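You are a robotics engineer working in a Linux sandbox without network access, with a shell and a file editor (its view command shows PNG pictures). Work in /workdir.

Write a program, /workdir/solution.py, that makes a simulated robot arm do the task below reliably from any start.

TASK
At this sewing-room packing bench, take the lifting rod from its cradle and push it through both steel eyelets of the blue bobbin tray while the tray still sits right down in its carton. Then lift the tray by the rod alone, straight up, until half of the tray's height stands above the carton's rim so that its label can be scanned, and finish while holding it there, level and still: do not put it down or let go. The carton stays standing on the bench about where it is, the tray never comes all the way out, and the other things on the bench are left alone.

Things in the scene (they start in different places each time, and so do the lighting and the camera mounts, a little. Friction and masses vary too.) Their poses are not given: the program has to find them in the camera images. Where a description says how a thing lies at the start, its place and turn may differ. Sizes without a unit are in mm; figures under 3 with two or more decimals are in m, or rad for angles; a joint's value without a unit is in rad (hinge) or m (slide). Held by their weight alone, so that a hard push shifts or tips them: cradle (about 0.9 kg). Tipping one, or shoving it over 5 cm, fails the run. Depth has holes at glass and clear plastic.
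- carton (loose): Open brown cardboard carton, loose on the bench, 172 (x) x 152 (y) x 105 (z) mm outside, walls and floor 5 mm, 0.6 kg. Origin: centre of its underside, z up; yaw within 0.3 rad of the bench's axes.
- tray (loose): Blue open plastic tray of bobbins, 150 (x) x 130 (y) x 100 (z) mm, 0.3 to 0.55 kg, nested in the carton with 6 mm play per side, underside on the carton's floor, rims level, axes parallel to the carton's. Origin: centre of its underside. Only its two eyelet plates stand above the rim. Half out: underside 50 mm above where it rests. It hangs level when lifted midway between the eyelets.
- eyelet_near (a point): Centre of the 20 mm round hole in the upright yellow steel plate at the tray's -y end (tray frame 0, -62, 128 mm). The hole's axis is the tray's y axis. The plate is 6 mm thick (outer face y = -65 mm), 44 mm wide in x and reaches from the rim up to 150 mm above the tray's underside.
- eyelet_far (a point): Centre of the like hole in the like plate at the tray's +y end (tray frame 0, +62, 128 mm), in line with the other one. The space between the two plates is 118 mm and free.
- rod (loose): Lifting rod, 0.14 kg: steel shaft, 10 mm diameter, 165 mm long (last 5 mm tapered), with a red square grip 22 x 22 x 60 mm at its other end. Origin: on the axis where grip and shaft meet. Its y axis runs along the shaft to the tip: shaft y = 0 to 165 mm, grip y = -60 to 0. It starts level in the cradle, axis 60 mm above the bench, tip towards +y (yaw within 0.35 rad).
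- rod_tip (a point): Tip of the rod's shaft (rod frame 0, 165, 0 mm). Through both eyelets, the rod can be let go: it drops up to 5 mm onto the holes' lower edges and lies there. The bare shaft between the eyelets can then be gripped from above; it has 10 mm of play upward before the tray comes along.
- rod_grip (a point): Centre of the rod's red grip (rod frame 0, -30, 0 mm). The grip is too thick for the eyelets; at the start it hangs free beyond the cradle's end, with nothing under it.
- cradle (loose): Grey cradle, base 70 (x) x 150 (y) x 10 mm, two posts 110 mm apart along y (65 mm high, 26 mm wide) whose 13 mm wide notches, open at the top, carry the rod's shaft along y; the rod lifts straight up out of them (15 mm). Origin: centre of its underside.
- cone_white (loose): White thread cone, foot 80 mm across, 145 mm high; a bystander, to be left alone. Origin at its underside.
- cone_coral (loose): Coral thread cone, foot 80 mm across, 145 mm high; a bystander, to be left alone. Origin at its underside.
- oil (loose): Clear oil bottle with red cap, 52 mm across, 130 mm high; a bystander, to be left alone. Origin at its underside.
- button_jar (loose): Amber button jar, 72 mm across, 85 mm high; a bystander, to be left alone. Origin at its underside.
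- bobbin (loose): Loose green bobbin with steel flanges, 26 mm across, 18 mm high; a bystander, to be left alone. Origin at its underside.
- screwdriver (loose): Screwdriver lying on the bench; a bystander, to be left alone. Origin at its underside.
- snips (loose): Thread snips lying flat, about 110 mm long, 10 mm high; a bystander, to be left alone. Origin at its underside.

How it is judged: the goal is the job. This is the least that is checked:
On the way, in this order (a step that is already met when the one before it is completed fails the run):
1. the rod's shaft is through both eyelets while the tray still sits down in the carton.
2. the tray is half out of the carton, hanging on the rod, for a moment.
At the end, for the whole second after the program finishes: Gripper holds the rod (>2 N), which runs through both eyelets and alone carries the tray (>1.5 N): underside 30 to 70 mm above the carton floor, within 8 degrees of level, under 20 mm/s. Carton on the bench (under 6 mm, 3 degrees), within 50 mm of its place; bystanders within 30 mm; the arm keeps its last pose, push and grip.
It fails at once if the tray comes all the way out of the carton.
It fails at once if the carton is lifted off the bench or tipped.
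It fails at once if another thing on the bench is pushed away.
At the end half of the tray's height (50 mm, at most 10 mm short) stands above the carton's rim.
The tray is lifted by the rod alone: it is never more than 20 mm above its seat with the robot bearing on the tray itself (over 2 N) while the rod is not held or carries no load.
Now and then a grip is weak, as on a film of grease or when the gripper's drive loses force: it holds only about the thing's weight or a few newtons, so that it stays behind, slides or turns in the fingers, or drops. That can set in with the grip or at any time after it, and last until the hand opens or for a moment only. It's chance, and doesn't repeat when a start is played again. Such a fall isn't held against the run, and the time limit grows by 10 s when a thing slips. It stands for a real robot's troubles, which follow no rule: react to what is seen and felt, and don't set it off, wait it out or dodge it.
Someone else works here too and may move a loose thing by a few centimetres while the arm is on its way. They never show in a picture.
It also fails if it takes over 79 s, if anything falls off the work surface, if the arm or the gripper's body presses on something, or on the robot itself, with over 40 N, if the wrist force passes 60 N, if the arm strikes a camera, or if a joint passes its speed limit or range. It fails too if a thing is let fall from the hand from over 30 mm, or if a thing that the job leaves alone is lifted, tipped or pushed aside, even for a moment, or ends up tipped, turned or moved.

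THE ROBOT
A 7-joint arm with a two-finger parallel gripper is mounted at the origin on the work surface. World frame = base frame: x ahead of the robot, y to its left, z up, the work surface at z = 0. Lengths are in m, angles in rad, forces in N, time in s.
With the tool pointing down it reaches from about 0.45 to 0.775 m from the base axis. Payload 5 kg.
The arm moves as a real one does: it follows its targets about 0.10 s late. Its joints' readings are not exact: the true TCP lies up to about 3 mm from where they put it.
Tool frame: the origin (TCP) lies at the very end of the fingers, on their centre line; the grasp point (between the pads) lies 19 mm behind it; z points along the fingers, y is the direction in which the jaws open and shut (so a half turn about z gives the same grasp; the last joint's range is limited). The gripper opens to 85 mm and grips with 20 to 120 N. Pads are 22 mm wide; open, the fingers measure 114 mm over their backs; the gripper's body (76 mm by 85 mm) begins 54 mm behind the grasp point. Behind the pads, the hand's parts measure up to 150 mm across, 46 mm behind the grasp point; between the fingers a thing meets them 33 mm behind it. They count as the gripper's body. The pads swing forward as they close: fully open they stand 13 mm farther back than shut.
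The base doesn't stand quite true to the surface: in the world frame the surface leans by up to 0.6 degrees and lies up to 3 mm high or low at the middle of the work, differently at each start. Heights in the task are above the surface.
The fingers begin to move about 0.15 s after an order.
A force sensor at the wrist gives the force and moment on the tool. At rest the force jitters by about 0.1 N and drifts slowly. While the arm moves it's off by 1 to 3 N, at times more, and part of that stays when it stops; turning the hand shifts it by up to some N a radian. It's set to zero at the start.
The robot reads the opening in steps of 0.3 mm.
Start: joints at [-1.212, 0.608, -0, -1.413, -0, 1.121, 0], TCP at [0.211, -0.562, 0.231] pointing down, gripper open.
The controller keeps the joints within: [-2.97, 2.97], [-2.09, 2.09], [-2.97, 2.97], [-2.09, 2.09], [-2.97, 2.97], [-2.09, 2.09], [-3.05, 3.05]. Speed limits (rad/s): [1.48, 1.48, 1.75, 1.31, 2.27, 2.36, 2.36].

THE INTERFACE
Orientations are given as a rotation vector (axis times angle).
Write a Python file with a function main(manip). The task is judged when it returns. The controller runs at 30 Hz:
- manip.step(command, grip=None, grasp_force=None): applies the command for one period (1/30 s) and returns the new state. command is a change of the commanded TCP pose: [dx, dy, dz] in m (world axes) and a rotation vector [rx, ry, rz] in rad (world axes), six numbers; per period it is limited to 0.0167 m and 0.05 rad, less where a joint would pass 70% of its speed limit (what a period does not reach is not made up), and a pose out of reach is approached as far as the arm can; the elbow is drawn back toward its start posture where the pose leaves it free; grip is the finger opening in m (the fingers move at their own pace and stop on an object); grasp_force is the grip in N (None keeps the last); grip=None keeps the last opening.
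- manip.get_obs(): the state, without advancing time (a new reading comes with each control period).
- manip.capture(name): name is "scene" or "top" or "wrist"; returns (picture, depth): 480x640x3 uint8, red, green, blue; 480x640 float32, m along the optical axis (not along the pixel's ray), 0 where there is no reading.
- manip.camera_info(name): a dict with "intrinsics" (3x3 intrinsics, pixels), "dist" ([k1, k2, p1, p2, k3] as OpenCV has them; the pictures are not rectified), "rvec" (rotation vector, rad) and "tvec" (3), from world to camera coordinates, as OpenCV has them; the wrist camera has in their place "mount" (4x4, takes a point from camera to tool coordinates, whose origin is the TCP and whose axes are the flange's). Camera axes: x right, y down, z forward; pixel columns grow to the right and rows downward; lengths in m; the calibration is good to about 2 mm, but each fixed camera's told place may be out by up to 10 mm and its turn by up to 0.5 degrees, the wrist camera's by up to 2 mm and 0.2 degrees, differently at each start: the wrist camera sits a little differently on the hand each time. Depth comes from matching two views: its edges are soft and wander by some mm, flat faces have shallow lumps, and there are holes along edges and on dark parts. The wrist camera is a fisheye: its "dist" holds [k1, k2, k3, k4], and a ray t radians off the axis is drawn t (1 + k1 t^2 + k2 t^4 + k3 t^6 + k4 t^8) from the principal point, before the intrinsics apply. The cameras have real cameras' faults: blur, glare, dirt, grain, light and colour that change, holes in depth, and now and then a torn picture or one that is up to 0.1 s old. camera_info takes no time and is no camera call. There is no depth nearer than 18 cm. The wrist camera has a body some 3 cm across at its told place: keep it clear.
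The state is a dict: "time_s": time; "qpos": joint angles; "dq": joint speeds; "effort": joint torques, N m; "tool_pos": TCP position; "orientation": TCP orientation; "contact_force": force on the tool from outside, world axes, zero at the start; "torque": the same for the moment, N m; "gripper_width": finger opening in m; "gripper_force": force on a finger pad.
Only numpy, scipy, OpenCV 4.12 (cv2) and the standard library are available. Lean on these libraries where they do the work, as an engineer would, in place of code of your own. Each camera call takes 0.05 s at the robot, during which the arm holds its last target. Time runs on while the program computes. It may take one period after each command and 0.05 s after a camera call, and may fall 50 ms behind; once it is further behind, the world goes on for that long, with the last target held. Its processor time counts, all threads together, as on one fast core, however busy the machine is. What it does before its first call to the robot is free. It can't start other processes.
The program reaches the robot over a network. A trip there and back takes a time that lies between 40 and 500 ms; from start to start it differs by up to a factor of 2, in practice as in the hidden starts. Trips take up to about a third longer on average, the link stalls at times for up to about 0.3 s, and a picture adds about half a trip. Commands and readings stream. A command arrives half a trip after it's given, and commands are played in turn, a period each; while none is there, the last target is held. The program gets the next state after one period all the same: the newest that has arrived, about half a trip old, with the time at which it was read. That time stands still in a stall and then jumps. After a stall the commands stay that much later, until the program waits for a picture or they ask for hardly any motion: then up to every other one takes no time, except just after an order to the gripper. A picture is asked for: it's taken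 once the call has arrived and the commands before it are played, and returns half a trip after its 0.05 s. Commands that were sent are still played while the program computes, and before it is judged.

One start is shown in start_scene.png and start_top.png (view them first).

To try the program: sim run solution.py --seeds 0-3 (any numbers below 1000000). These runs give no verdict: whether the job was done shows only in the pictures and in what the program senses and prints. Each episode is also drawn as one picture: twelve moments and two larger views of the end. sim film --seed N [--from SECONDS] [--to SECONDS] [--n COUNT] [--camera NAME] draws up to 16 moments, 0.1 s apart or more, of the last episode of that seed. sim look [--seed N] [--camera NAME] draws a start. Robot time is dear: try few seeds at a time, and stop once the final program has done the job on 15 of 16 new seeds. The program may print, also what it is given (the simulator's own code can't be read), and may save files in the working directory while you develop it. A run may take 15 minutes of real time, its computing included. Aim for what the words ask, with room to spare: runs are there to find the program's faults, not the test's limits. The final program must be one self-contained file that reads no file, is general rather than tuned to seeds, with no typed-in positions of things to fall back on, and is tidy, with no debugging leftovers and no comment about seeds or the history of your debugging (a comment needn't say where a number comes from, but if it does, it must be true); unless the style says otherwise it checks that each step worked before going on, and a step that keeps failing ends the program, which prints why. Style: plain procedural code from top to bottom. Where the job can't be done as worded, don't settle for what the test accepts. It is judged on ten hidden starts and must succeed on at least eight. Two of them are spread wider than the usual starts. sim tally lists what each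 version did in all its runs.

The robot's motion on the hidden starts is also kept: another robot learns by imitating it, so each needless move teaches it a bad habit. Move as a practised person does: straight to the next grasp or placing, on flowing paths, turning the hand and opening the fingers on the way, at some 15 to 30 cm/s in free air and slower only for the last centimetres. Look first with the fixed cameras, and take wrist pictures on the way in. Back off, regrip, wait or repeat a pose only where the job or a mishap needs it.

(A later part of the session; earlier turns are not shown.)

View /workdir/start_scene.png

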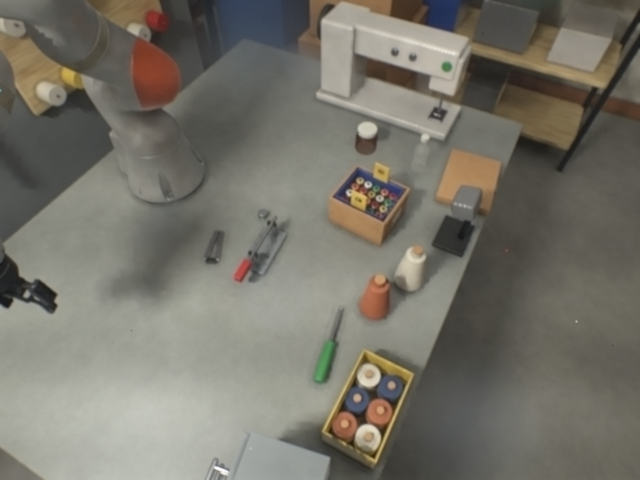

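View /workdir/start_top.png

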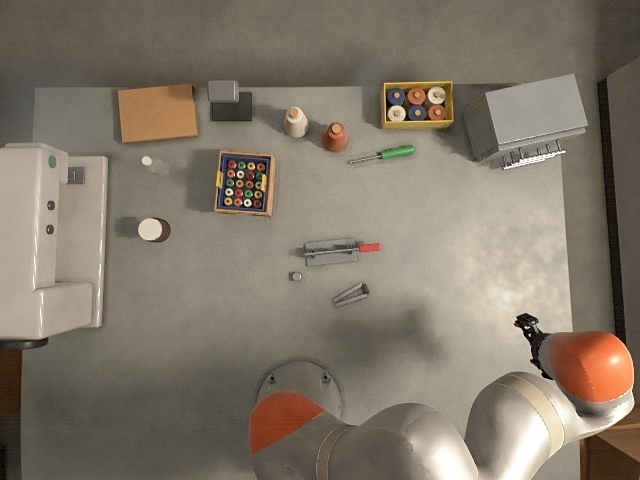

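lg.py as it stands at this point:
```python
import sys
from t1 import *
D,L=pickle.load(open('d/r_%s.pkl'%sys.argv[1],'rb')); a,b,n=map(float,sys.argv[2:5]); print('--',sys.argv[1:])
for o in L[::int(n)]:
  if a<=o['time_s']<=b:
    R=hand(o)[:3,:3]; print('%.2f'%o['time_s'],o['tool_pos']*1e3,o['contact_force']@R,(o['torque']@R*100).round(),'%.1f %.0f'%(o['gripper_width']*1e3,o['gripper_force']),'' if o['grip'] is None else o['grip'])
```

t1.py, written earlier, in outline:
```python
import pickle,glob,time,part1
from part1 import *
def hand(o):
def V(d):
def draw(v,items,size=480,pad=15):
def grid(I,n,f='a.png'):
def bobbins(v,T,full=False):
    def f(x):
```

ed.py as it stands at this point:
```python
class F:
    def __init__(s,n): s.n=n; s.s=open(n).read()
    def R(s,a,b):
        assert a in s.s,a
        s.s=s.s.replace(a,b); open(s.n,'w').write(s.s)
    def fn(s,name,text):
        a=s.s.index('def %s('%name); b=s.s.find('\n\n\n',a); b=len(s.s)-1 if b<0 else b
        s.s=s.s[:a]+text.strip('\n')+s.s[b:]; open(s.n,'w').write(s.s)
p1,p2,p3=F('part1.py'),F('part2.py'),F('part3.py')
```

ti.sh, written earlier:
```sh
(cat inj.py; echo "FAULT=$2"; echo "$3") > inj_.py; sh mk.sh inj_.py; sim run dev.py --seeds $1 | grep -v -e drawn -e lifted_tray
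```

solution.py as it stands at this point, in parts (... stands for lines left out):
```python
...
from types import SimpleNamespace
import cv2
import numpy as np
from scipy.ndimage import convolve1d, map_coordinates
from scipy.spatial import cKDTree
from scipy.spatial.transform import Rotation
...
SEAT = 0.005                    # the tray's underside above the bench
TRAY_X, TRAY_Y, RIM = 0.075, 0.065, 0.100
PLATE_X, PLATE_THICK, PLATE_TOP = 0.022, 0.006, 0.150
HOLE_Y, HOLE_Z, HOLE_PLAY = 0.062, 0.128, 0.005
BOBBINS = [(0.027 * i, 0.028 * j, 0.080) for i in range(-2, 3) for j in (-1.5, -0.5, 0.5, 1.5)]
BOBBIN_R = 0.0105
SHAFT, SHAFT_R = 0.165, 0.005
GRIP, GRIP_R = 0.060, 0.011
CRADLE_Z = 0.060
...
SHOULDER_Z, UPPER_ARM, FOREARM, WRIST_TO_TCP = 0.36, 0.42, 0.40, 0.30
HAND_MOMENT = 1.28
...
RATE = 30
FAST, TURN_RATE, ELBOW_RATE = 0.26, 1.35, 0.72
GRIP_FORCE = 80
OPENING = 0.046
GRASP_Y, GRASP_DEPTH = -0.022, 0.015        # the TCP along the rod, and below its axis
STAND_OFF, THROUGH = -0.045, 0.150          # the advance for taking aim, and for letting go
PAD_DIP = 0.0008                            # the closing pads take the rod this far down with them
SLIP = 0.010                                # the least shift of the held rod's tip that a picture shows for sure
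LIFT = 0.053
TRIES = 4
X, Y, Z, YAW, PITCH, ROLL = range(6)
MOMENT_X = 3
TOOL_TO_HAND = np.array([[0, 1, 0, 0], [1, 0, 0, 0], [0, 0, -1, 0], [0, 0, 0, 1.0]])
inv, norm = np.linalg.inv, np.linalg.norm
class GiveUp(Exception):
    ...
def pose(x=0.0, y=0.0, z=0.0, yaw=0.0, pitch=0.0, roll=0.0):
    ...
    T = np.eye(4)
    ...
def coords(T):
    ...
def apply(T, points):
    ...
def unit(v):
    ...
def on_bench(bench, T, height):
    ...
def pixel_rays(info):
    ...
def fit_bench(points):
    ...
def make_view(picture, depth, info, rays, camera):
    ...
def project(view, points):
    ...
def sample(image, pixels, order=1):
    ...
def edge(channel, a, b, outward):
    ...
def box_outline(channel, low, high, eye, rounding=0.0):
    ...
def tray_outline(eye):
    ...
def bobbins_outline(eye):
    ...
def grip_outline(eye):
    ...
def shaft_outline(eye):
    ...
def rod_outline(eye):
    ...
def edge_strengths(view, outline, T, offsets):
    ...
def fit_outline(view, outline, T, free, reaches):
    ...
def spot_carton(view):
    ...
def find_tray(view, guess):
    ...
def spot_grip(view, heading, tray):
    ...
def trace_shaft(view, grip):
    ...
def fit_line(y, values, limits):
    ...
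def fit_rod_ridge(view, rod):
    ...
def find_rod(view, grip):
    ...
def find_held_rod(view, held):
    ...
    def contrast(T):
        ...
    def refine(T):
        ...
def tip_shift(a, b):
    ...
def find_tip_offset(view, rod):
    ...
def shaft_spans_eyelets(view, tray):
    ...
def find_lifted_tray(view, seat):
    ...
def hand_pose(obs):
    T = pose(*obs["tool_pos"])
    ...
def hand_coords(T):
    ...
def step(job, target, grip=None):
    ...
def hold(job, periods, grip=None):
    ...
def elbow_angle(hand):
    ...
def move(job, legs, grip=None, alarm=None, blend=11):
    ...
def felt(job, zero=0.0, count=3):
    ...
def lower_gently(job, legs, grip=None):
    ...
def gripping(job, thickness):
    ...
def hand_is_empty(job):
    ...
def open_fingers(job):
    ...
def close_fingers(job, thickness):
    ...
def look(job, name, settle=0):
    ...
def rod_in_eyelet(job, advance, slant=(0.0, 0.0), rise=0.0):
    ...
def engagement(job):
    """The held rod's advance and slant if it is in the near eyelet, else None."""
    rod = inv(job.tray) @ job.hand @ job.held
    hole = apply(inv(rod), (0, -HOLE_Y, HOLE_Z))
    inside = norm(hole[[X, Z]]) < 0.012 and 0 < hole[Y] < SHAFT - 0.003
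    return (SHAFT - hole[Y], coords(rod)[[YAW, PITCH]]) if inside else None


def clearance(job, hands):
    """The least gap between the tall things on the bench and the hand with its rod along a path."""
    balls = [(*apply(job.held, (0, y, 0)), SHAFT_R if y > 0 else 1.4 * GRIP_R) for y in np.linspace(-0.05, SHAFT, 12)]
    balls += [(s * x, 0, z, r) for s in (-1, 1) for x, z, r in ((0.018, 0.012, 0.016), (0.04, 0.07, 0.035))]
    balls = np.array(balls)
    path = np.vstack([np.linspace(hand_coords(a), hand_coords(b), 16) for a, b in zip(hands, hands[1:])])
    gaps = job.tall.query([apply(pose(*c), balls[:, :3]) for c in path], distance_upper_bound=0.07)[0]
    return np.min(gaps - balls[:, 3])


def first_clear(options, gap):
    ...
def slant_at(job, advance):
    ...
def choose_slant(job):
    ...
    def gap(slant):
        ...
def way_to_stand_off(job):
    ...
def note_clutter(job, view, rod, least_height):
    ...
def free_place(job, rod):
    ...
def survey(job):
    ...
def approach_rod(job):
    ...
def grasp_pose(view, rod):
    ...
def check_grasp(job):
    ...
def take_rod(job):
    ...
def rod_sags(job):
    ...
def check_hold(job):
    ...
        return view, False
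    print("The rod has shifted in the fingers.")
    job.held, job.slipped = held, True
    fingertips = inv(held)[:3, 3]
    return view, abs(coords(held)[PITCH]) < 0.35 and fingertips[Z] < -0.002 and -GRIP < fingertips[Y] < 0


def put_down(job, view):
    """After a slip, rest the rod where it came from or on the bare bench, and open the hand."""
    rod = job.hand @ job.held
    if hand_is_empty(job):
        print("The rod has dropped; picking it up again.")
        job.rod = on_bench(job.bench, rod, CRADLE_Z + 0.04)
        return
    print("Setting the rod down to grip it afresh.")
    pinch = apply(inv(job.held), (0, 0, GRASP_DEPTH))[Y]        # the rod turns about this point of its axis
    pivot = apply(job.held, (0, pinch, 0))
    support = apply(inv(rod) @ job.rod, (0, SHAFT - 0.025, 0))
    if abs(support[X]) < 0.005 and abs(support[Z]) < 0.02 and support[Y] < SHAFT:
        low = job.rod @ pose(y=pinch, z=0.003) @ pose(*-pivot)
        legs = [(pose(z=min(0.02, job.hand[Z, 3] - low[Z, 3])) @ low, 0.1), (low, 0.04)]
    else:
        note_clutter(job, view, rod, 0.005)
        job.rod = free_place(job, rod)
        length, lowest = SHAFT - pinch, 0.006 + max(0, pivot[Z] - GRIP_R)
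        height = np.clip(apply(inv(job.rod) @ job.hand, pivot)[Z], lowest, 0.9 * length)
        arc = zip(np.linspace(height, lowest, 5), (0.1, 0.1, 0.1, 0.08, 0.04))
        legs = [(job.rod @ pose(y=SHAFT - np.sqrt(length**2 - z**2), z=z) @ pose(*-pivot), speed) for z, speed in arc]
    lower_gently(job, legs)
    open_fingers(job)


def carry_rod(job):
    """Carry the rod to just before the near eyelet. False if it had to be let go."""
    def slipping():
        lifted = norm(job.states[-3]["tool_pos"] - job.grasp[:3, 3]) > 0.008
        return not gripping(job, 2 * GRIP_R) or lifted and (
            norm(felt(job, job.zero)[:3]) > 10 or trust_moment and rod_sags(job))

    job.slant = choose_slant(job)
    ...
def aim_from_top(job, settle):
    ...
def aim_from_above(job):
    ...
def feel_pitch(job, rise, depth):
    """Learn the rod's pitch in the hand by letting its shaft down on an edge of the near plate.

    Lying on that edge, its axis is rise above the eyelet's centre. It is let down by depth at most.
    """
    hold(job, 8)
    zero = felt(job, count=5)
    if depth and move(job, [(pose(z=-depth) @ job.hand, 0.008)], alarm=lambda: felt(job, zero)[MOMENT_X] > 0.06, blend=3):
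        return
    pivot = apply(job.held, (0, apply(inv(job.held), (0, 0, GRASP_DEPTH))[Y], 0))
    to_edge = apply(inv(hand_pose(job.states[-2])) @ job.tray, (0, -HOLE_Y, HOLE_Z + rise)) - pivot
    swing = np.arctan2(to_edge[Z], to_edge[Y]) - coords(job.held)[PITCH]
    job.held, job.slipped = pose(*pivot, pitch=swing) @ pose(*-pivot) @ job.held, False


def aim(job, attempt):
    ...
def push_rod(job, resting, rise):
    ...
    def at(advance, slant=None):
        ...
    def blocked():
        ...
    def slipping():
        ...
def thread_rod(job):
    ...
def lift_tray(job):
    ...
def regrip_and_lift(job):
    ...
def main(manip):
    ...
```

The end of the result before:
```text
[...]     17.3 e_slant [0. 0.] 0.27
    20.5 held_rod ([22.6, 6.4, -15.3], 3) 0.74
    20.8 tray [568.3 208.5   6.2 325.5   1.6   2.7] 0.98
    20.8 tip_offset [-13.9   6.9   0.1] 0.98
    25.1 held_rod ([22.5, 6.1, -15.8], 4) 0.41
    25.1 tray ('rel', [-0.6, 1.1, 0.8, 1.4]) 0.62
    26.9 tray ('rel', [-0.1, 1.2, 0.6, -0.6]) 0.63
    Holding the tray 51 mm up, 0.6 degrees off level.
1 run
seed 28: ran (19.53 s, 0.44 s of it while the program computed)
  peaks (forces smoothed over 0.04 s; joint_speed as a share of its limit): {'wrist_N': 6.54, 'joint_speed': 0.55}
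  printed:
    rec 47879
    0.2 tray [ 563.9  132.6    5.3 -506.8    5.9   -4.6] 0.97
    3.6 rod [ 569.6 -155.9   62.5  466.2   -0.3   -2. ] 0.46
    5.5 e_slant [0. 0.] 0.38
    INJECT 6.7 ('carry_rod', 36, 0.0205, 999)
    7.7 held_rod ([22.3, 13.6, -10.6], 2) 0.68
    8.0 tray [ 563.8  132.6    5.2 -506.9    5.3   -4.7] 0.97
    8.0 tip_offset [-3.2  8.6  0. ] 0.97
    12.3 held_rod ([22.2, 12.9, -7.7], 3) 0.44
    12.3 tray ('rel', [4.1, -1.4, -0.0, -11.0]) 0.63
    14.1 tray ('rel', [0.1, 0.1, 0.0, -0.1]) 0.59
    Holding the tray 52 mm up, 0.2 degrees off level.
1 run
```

```bash
cd /workdir; python3 lg.py 60061 10.6 15 4; python3 lg.py 47879 5 12.4 9; python3 -c "
from t1 import *
D,L=pickle.load(open('d/r_47879.pkl','rb')); W=[V(d) for d in D];I=[]
r=find_rod(W[1],spot_grip(W[1],0,pose(5)));I.append(draw(W[1],[(rod_outline,r)]))
for i in 2,3,5:
  v=W[i]; r,s=fo(v,rod_outline,v.hand@pose(y=.022,z=.0142),[X,Y,YAW],(12,8,4,3)); print(coords(inv(v.hand)@r)*1e3,s); I.append(draw(v,[(rod_outline,r)]))
I.append(draw(W[4],[(grip_outline,W[4].hand@pose(y=.2))],pad=40))
D,L=pickle.load(open('d/r_60061.pkl','rb'))
I+=[cv2.resize(d['im'][...,::-1],(480,480)) for d in D[3:10]]
grid(I,4)"
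```

View /workdir/a.png

```text
-- ['60061', '10.6', '15', '4']
10.62 [ 664.7 -132.1   13.7] [-0.5  0.1 -0.7] [ 3. -2. -2.] 46.0 0 
10.74 [ 664.7 -132.3    6.5] [-0.6  0.3 -1. ] [ 6.  0. -0.] 46.0 0 
10.88 [ 664.9 -132.4    4.9] [-0.5  0.1 -0.1] [ 4.  0. -2.] 46.0 0 
11.02 [ 664.9 -132.4    4.8] [-0.5  0.2 -0.1] [ 4. -1.  1.] 35.2 0 
11.14 [ 665.  -132.4    5.1] [-0.9  1.3  7.3] [41.  9.  1.] 20.1 80 
11.28 [ 665.  -132.4    5.1] [-1.2  1.   6. ] [31. 12.  0.] 20.1 80 
11.42 [ 665.  -132.4    5. ] [ 0.2 -0.2  1.3] [ -3. -18.  -4.] 21.0 44 
11.54 [ 664.8 -132.4    6.3] [-0.4  0.4 -1.6] [ 4. -1. -3.] 21.0 37 
12.12 [ 664.9 -132.3   16.9] [-0.6  0.2 -1.3] [ 1.  1. -1.] 19.8 84 
12.71 [ 664.9 -132.3   17. ] [-0.5  0.2 -1.3] [-1.  0. -2.] 19.8 84 
12.84 [ 665.  -132.2   16.9] [-0.7  0.2 -1.2] [ 0.  2. -1.] 19.8 84 
12.97 [ 667.  -130.5   17. ] [-1.6  0.2 -1.3] [-7.  5. -3.] 19.8 84 
13.11 [ 674.  -124.2   16.9] [-0.7 -0.1 -1.1] [-8.  2. -2.] 19.8 84 
13.24 [ 683.6 -115.6   16.6] [ 0.6 -0.  -0.8] [-8. -1. -1.] 19.8 84 
13.37 [ 691.  -109.3   14.1] [ 0.9 -0.2 -1.1] [-11.  -7.  -0.] 19.8 84 
13.52 [ 693.9 -107.1    8.4] [0.2 0.  1. ] [27. -7. -5.] 19.8 84 0.046
13.65 [ 694.2 -107.     6.3] [-0.1 -0.3  2.5] [53. -9. -6.] 19.8 84 
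13.77 [ 694.3 -107.     6.1] [-0.1 -0.1  2.8] [64. -5. -6.] 19.8 84 
13.91 [ 694.2 -107.     5.9] [-0.4  0.4 -0.1] [ 0. -2. -1.] 35.5 0 
14.04 [ 694.2 -107.1    6. ] [-0.3  0.3 -0.3] [ 0. -0. -1.] 46.0 0 
14.16 [ 694.1 -107.     7.4] [-0.4  0.4 -0.8] [ 2. -0. -1.] 54.4 0 
14.31 [ 694.  -107.    18.2] [-0.1  0.6 -1.7] [ 2. -0.  0.] 58.1 0 
14.44 [ 694.1 -107.    38. ] [-1.   0.7 -0.1] [ 1. -1. -1.] 58.1 0 
14.58 [ 694.3 -107.1   62.2] [-0.5  0.5 -0.6] [ 3. -2. -0.] 58.1 0 
14.71 [ 694.3 -107.1   84.3] [-0.5  0.7  0.5] [ 0. -0. -2.] 58.1 0 
14.85 [ 694.2 -106.8  109.5] [-1.1 -0.4  0.2] [-0. -0.  0.] 58.1 0 
14.98 [ 693.4 -105.3  128.8] [-0.3 -0.2  1.1] [ 1.  0. -2.] 58.1 0 
-- ['47879', '5', '12.4', '9']
5.19 [ 579.6 -175.5   47.6] [ 1.   0.8 -0.1] [-10. -13.   4.] 22.9 0 
5.79 [ 579.6 -175.5   47.7] [-1.   1.9  2.3] [17.  7.  5.] 20.7 80 
6.10 [ 579.4 -175.5   63.2] [-1.   1.9 -2.6] [-14.  -2.   3.] 20.7 79 
6.40 [ 577.5 -175.   105. ] [-0.1  0.4 -0.6] [-19.  -7.   3.] 20.7 79 
6.70 [ 539.3 -162.8  121.3] [ 0.5  1.2 -0.7] [-15.  -3.   4.] 20.7 79 
6.99 [ 477.7 -143.2  121.5] [-0.6  0.6 -1.7] [-12.   1.   3.] 20.7 79 
7.29 [ 426.2 -126.9  119.1] [-3.   0.8 -1. ] [-15.   7.   3.] 20.7 70 
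8.20 [ 420.2 -125.   117.3] [-1.2  0.8 -1.3] [-12.  -2.   4.] 20.7 70 
8.50 [ 421.8 -123.8  117.8] [-1.6 -0.3 -1.5] [-17.  -1.   4.] 20.7 70 
8.79 [ 436.  -110.7  120.9] [-1.   1.1 -1.3] [-11.  -5.   4.] 20.7 70 
9.11 [442.6 -99.3 121.1] [-1.2  1.  -1.2] [-13.  -2.   4.] 20.7 70 
9.41 [447.  -91.4 121.2] [-1.3  0.7 -1.2] [-11.  -3.   3.] 20.7 70 
9.71 [451.4 -83.5 121.2] [-1.2  0.8 -1.7] [-16.  -2.   3.] 20.7 70 
10.00 [461.1 -65.9 121.3] [-1.2  0.7 -0.9] [-13.  -4.   3.] 20.7 70 
10.31 [476.1 -39.  121.4] [-1.1  0.5 -1.5] [-13.  -4.   2.] 20.7 70 
10.60 [490.1 -13.7 121.5] [-1.5  0.9 -1.3] [-11.  -2.   3.] 20.7 70 
10.91 [500.7   5.5 121.5] [-1.1  1.1 -1.7] [-11.  -3.   2.] 20.7 70 
11.20 [505.9  15.  121.6] [-1.1  0.9 -1.1] [-12.  -4.   4.] 20.7 70 
11.50 [511.1  24.1 121.6] [-1.2  0.9 -1. ] [-13.  -3.   3.] 20.7 70 
11.81 [516.3  33.5 121.7] [-1.   1.1 -1.1] [-12.  -4.   4.] 20.7 70 
[-0.8 22.3 14.2  1.4  0.   0. ] 0.375
[-0.6 22.4 14.2 -1.3  0.  -0. ] 0.6785714285714286
[-0.5 22.5 14.2  0.5  0.  -0. ] 0.4774774774774775
```

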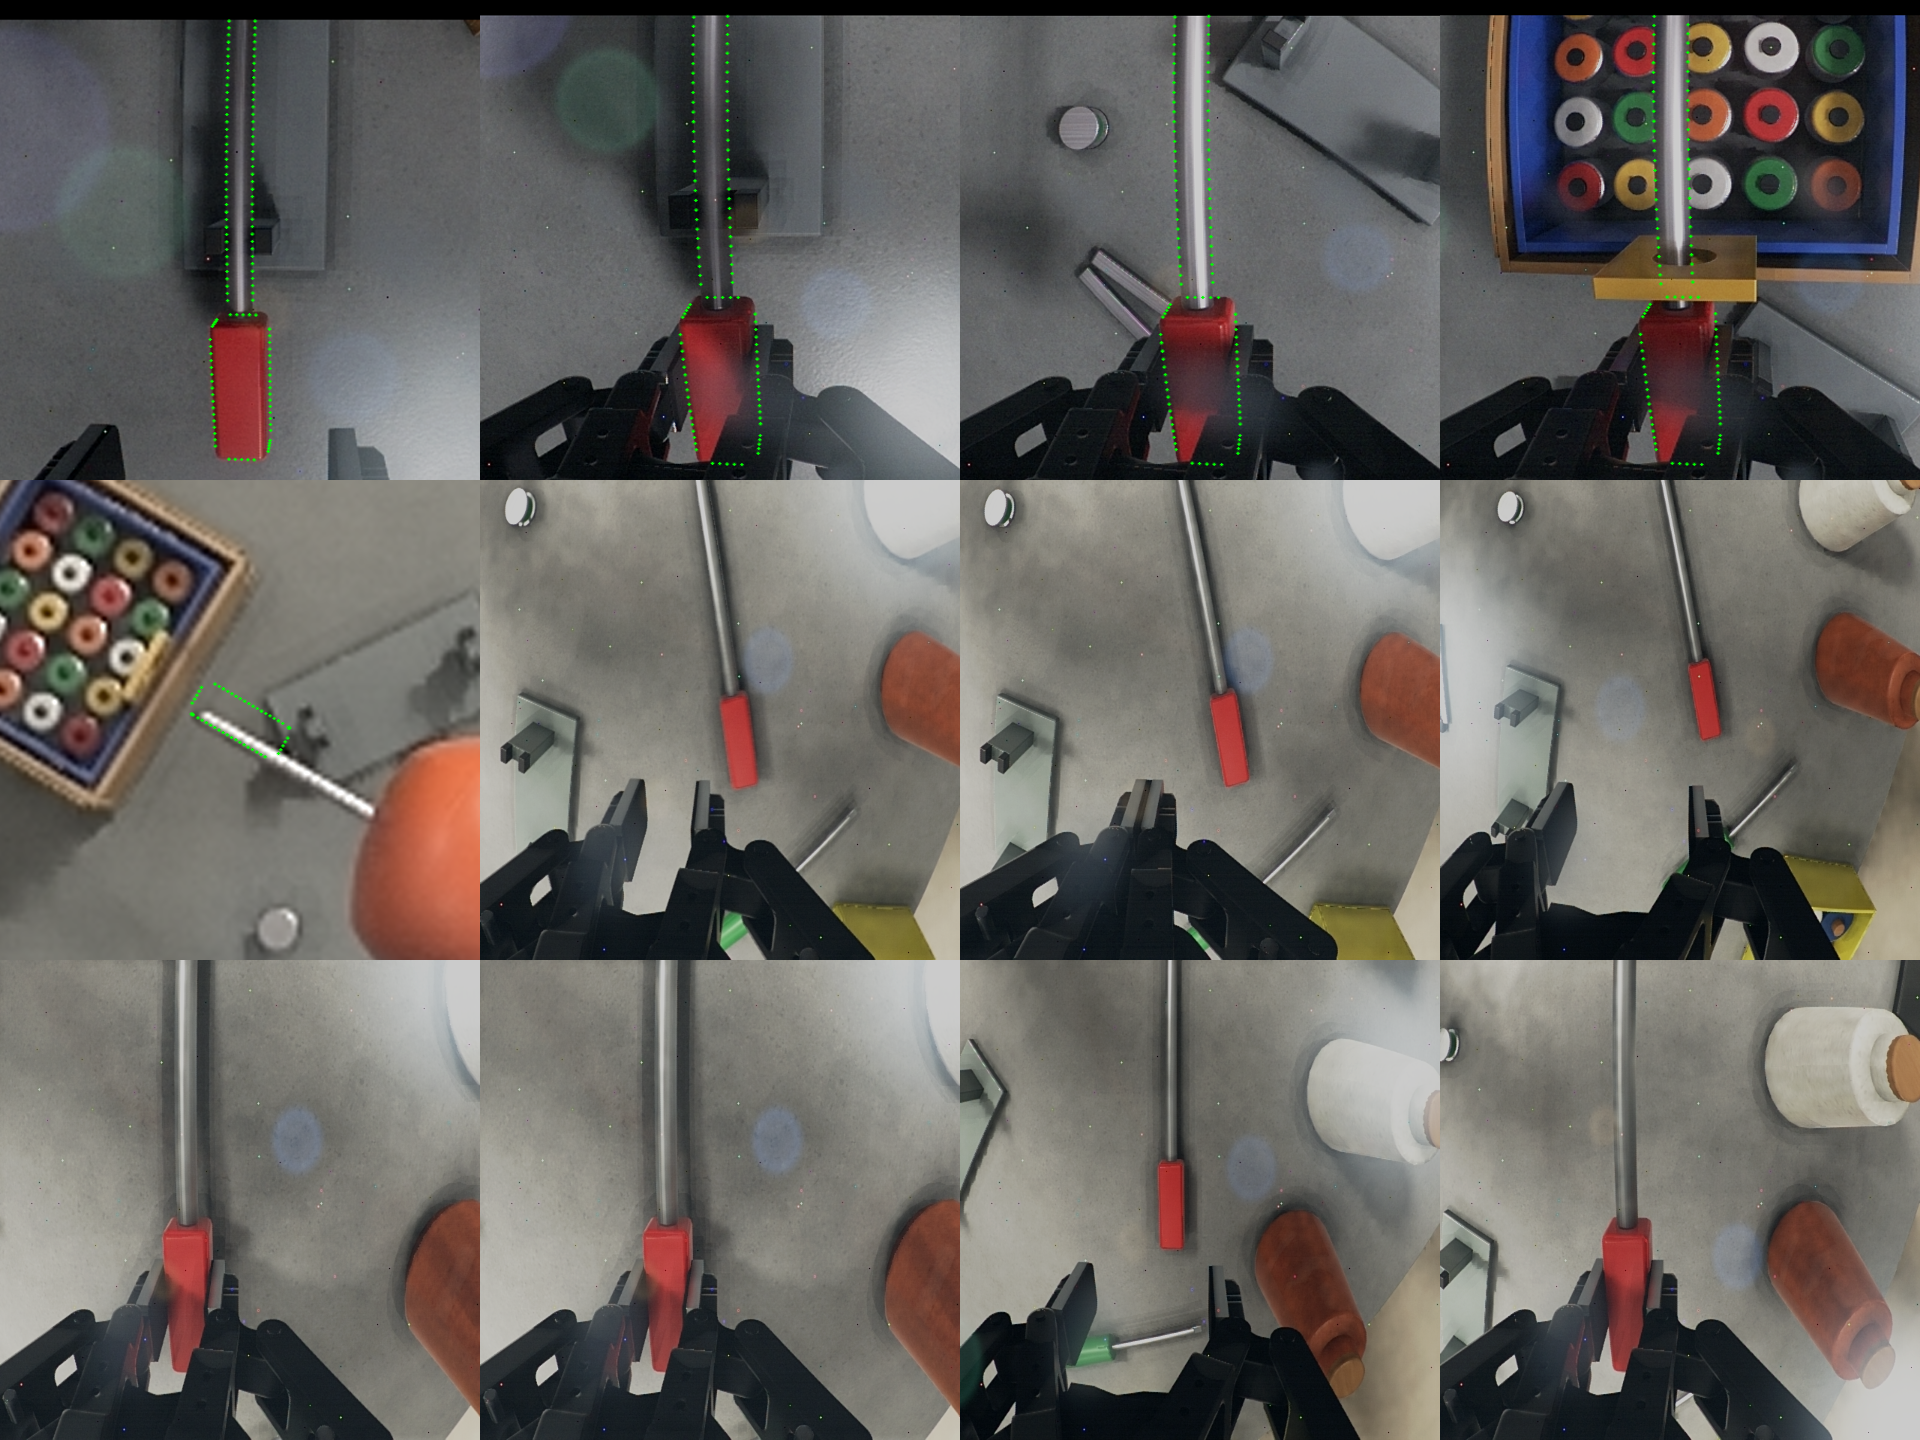

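```bash
cd /workdir; cat > t5.py <<'E'
from t1 import *
from scipy.ndimage import gaussian_filter1d as G
I=[];E=[]
for f in sorted(glob.glob('d/r_*')):
  D,L=pickle.load(open(f,'rb')); tops=[i for i,d in enumerate(D) if d['n']=='top']; i=tops[-1]
  if i==0 or len(D)<i+3: continue
  v,w0,w=V(D[i]),V(D[i-1]),V(D[i+1]); T=find_tray(v,spot_carton(V(D[0]))); U=find_tray(w,T)
  if U is None or D[i-1]['n']!='wrist': continue
  r,s=fo(w0,rod_outline,w0.hand@pose(y=.022,z=.0142),[X,Y,YAW],(12,8,4,3)); 
  if s<.55: continue
  rod=T@inv(U)@r
  x=np.arange(-60,61)*.00025; gx,gy=np.meshgrid(x,np.arange(.105,.155,.001))
  p=sample(v.channels['bright'],project(v,apply(rod,np.dstack([gx,gy,0*gx])))).mean(0)
  a=x[20:-20][np.argmax(p[20:-20]-(p[:-40]+p[40:])/2)]; near=abs(x-a)<.009
  d=abs(G(p,3,order=1))*near; dip=np.maximum(G(p,4,order=2),0)*near
  E.append([a*1e3,d@x/d.sum()*1e3,dip@x/dip.sum()*1e3]); print(f,np.array(E[-1]),coords(r)[[0,3]]*1e3,(coords(T)-coords(U))[3].round(4))
print(np.mean(E,0),np.std(E,0).round(2).tolist())
E
python3 t5.py; python3 - <<'E'
from ed import *
p3.fn('put_down','''
def put_down(job, view):
    """After a slip, rest the rod where it came from or on the bare bench, and open the hand.

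    The hand stops a little high, as the rod may have sunk in the fingers.
    """
    rod = job.hand @ job.held
    if hand_is_empty(job):
        print("The rod has dropped; picking it up again.")
        grip = spot_grip(view, coords(rod)[YAW], job.tray)
        job.rod = rod if grip is None else grip @ pose(y=GRIP / 2)
        return
    print("Setting the rod down to grip it afresh.")
    pinch, pivot = pinch_point(job.held)
    spare = np.clip(0.02 - pivot[Z], 0.012, 0.02)
    away = coords(inv(job.grasp) @ job.hand)
    if abs(away[X]) < 0.012 and abs(away[Y]) < 0.012 and away[Z] < 0.08:
        legs = [(job.grasp @ pose(z=z), 0.08) for z in (max(away[Z] - 0.02, spare), spare) if z < away[Z]]
    else:
        note_clutter(job, view, rod, 0.005)
        job.rod = free_place(job, rod)
        length, lowest = SHAFT - pinch, pivot[Z] + spare + 0.003 - GRIP_R
        height = np.clip(apply(inv(job.rod) @ job.hand, pivot)[Z], lowest, 0.9 * length)
        arc = zip(np.linspace(height, lowest, 5), (0.1, 0.1, 0.1, 0.08, 0.05))
        legs = [(job.rod @ pose(y=SHAFT - np.sqrt(length**2 - z**2), z=z) @ pose(*-pivot), speed) for z, speed in arc]
    lower_gently(job, legs)
    open_fingers(job)
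''')
p3.R('''def clearance(''','''def pinch_point(held):
    """The point of the rod's axis about which it turns in the fingers: along the rod, and in the hand."""
    along = apply(inv(held), (0, 0, GRASP_DEPTH))[Y]
    return along, apply(held, (0, along, 0))


def clearance(''')
p3.R("    pivot = apply(job.held, (0, apply(inv(job.held), (0, 0, GRASP_DEPTH))[Y], 0))\n","    pivot = pinch_point(job.held)[1]\n")
E
sh ti.sh 29 "('carry_rod',45,.0225,999)"; sh ti.sh 30 "('push_rod',50,.0225,999)"
```

```text
d/r_37330.pkl [ 0.2  0.3 -0.7] [550.  242.7] 0.0037
d/r_43888.pkl [ 2.   1.  -0.2] [687.  524.4] -0.0024
d/r_44924.pkl [ 0.8  0.9 -1.8] [770.6 407. ] -0.0004
d/r_45376.pkl [-0.5  2.8  3.3] [417.2 -13.5] -0.0014
d/r_47879.pkl [1.8 1.9 2.2] [ 430.4 -509.4] 0.0112
d/r_55022.pkl [-0.2  1.7  2. ] [ 433.3 -393.5] -0.0053
d/r_58619.pkl [1.  0.3 0.1] [ 544.5 -382.8] 0.0021
d/r_62433.pkl [2.  1.3 0.7] [507.  87.] 0.0038
d/r_64756.pkl [0.2 0.8 1.1] [ 521.6 -562.6] -0.0026
d/r_76808.pkl [ 0.  -1.9 -2.2] [ 511.8 -166.5] 0.0066
d/r_78339.pkl [1.  1.  1.4] [ 579.2 -243.6] 0.0024
d/r_88070.pkl [0.5 1.5 1.7] [ 394.2 -150.9] 0.0027
d/r_95096.pkl [0.8 1.5 2. ] [590.4  73.2] -0.0017
[0.7 1.  0.7] [0.78, 1.06, 1.56]
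seed 29: ran (28.41 s, 0.62 s of it while the program computed)
  peaks (forces smoothed over 0.04 s; joint_speed as a share of its limit): {'wrist_N': 5.92, 'joint_speed': 0.47}
  printed:
    rec 33976
    0.1 tray [626.8 240.4  -5.6 282.8  -8.8   6. ] 0.97
    3.3 rod [ 576.7 -324.9   66.4   66.7  -12.1    5.4] 0.55
    5.0 e_slant [0. 0.] 0.63
    INJECT 6.5167 ('carry_rod', 45, 0.0225, 999)
    7.2 held_rod ([22.2, 12.4, 19.0], 1) 0.33
    Setting the rod down to grip it afresh.
    12.1 rod [655.6 -89.4  16.2 181.1 -50.9   5.2] 0.64
    14.0 e_slant [0. 0.] 0.64
    16.0 held_rod ([22.4, 6.3, 26.7], 4) 0.76
    16.2 tray [626.9 240.4  -5.7 283.1  -8.9   5.7] 0.97
    16.2 tip_offset [-2.7  7.5 -0. ] 0.97
    19.3 held_rod ([22.1, 5.8, -22.4], 5) 0.47
    19.3 tray ('rel', [2.5, 3.7, 0.6, -7.0]) 0.6
    The rod is not through yet; aiming again.
    21.5 held_rod ([23.2, 4.8, -1.3], 9) 0.45
    21.5 tray ('rel', [-0.0, -1.1, -0.1, 0.6]) 0.6
    23.3 tray ('rel', [0.1, 0.1, 0.7, -1.3]) 0.61
    Holding the tray 51 mm up, 0.8 degrees off level.
1 run
seed 30: ran (35.58 s, 0.87 s of it while the program computed)
  peaks (forces smoothed over 0.04 s; joint_speed as a share of its limit): {'wrist_N': 5.23, 'joint_speed': 0.66}
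  printed:
    rec 54180
    0.2 tray [ 518.5  106.6   -6.8 -168.9   -4.2   -7. ] 0.97
    3.3 rod [ 504.8 -381.7   60.2  -16.3   -4.2   -0.7] 0.48
    5.2 e_slant [0. 0.] 0.46
    7.6 held_rod ([21.6, 12.5, -26.3], 6) 0.61
    7.9 tray [ 518.6  106.6   -6.8 -169.1   -3.9   -7. ] 0.97
    7.9 tip_offset [-7.1 -2.9 -0.1] 0.97
    INJECT 9.575 ('push_rod', 50, 0.0225, 999)
    10.4 held_rod None 0.23
    10.9 held_rod ([9.9, -0.5, -652.2], 124) 0.28
    The rod has shifted in the fingers.
    Setting the rod down to grip it afresh.
    17.2 rod None 0.28
    19.4 rod [ 487.3 -108.8   35.9 -192.5  468.7   14.6] 0.71
    21.1 e_slant [0. 0.] 0.71
    23.7 held_rod ([20.8, 13.2, 31.4], 4) 0.64
    23.9 tray [ 519.8  108.4   -6.6 -154.6   -3.4   -7.5] 0.97
    23.9 tip_offset [-8.7 -3.6 -0. ] 0.97
    28.3 held_rod ([21.0, 13.0, 36.9], 5) 0.43
    28.3 tray ('rel', [1.5, -3.0, 0.0, -5.2]) 0.61
    30.2 tray ('rel', [-0.3, -0.0, 0.1, -0.5]) 0.55
    Holding the tray 53 mm up, 0.6 degrees off level.
1 run
```

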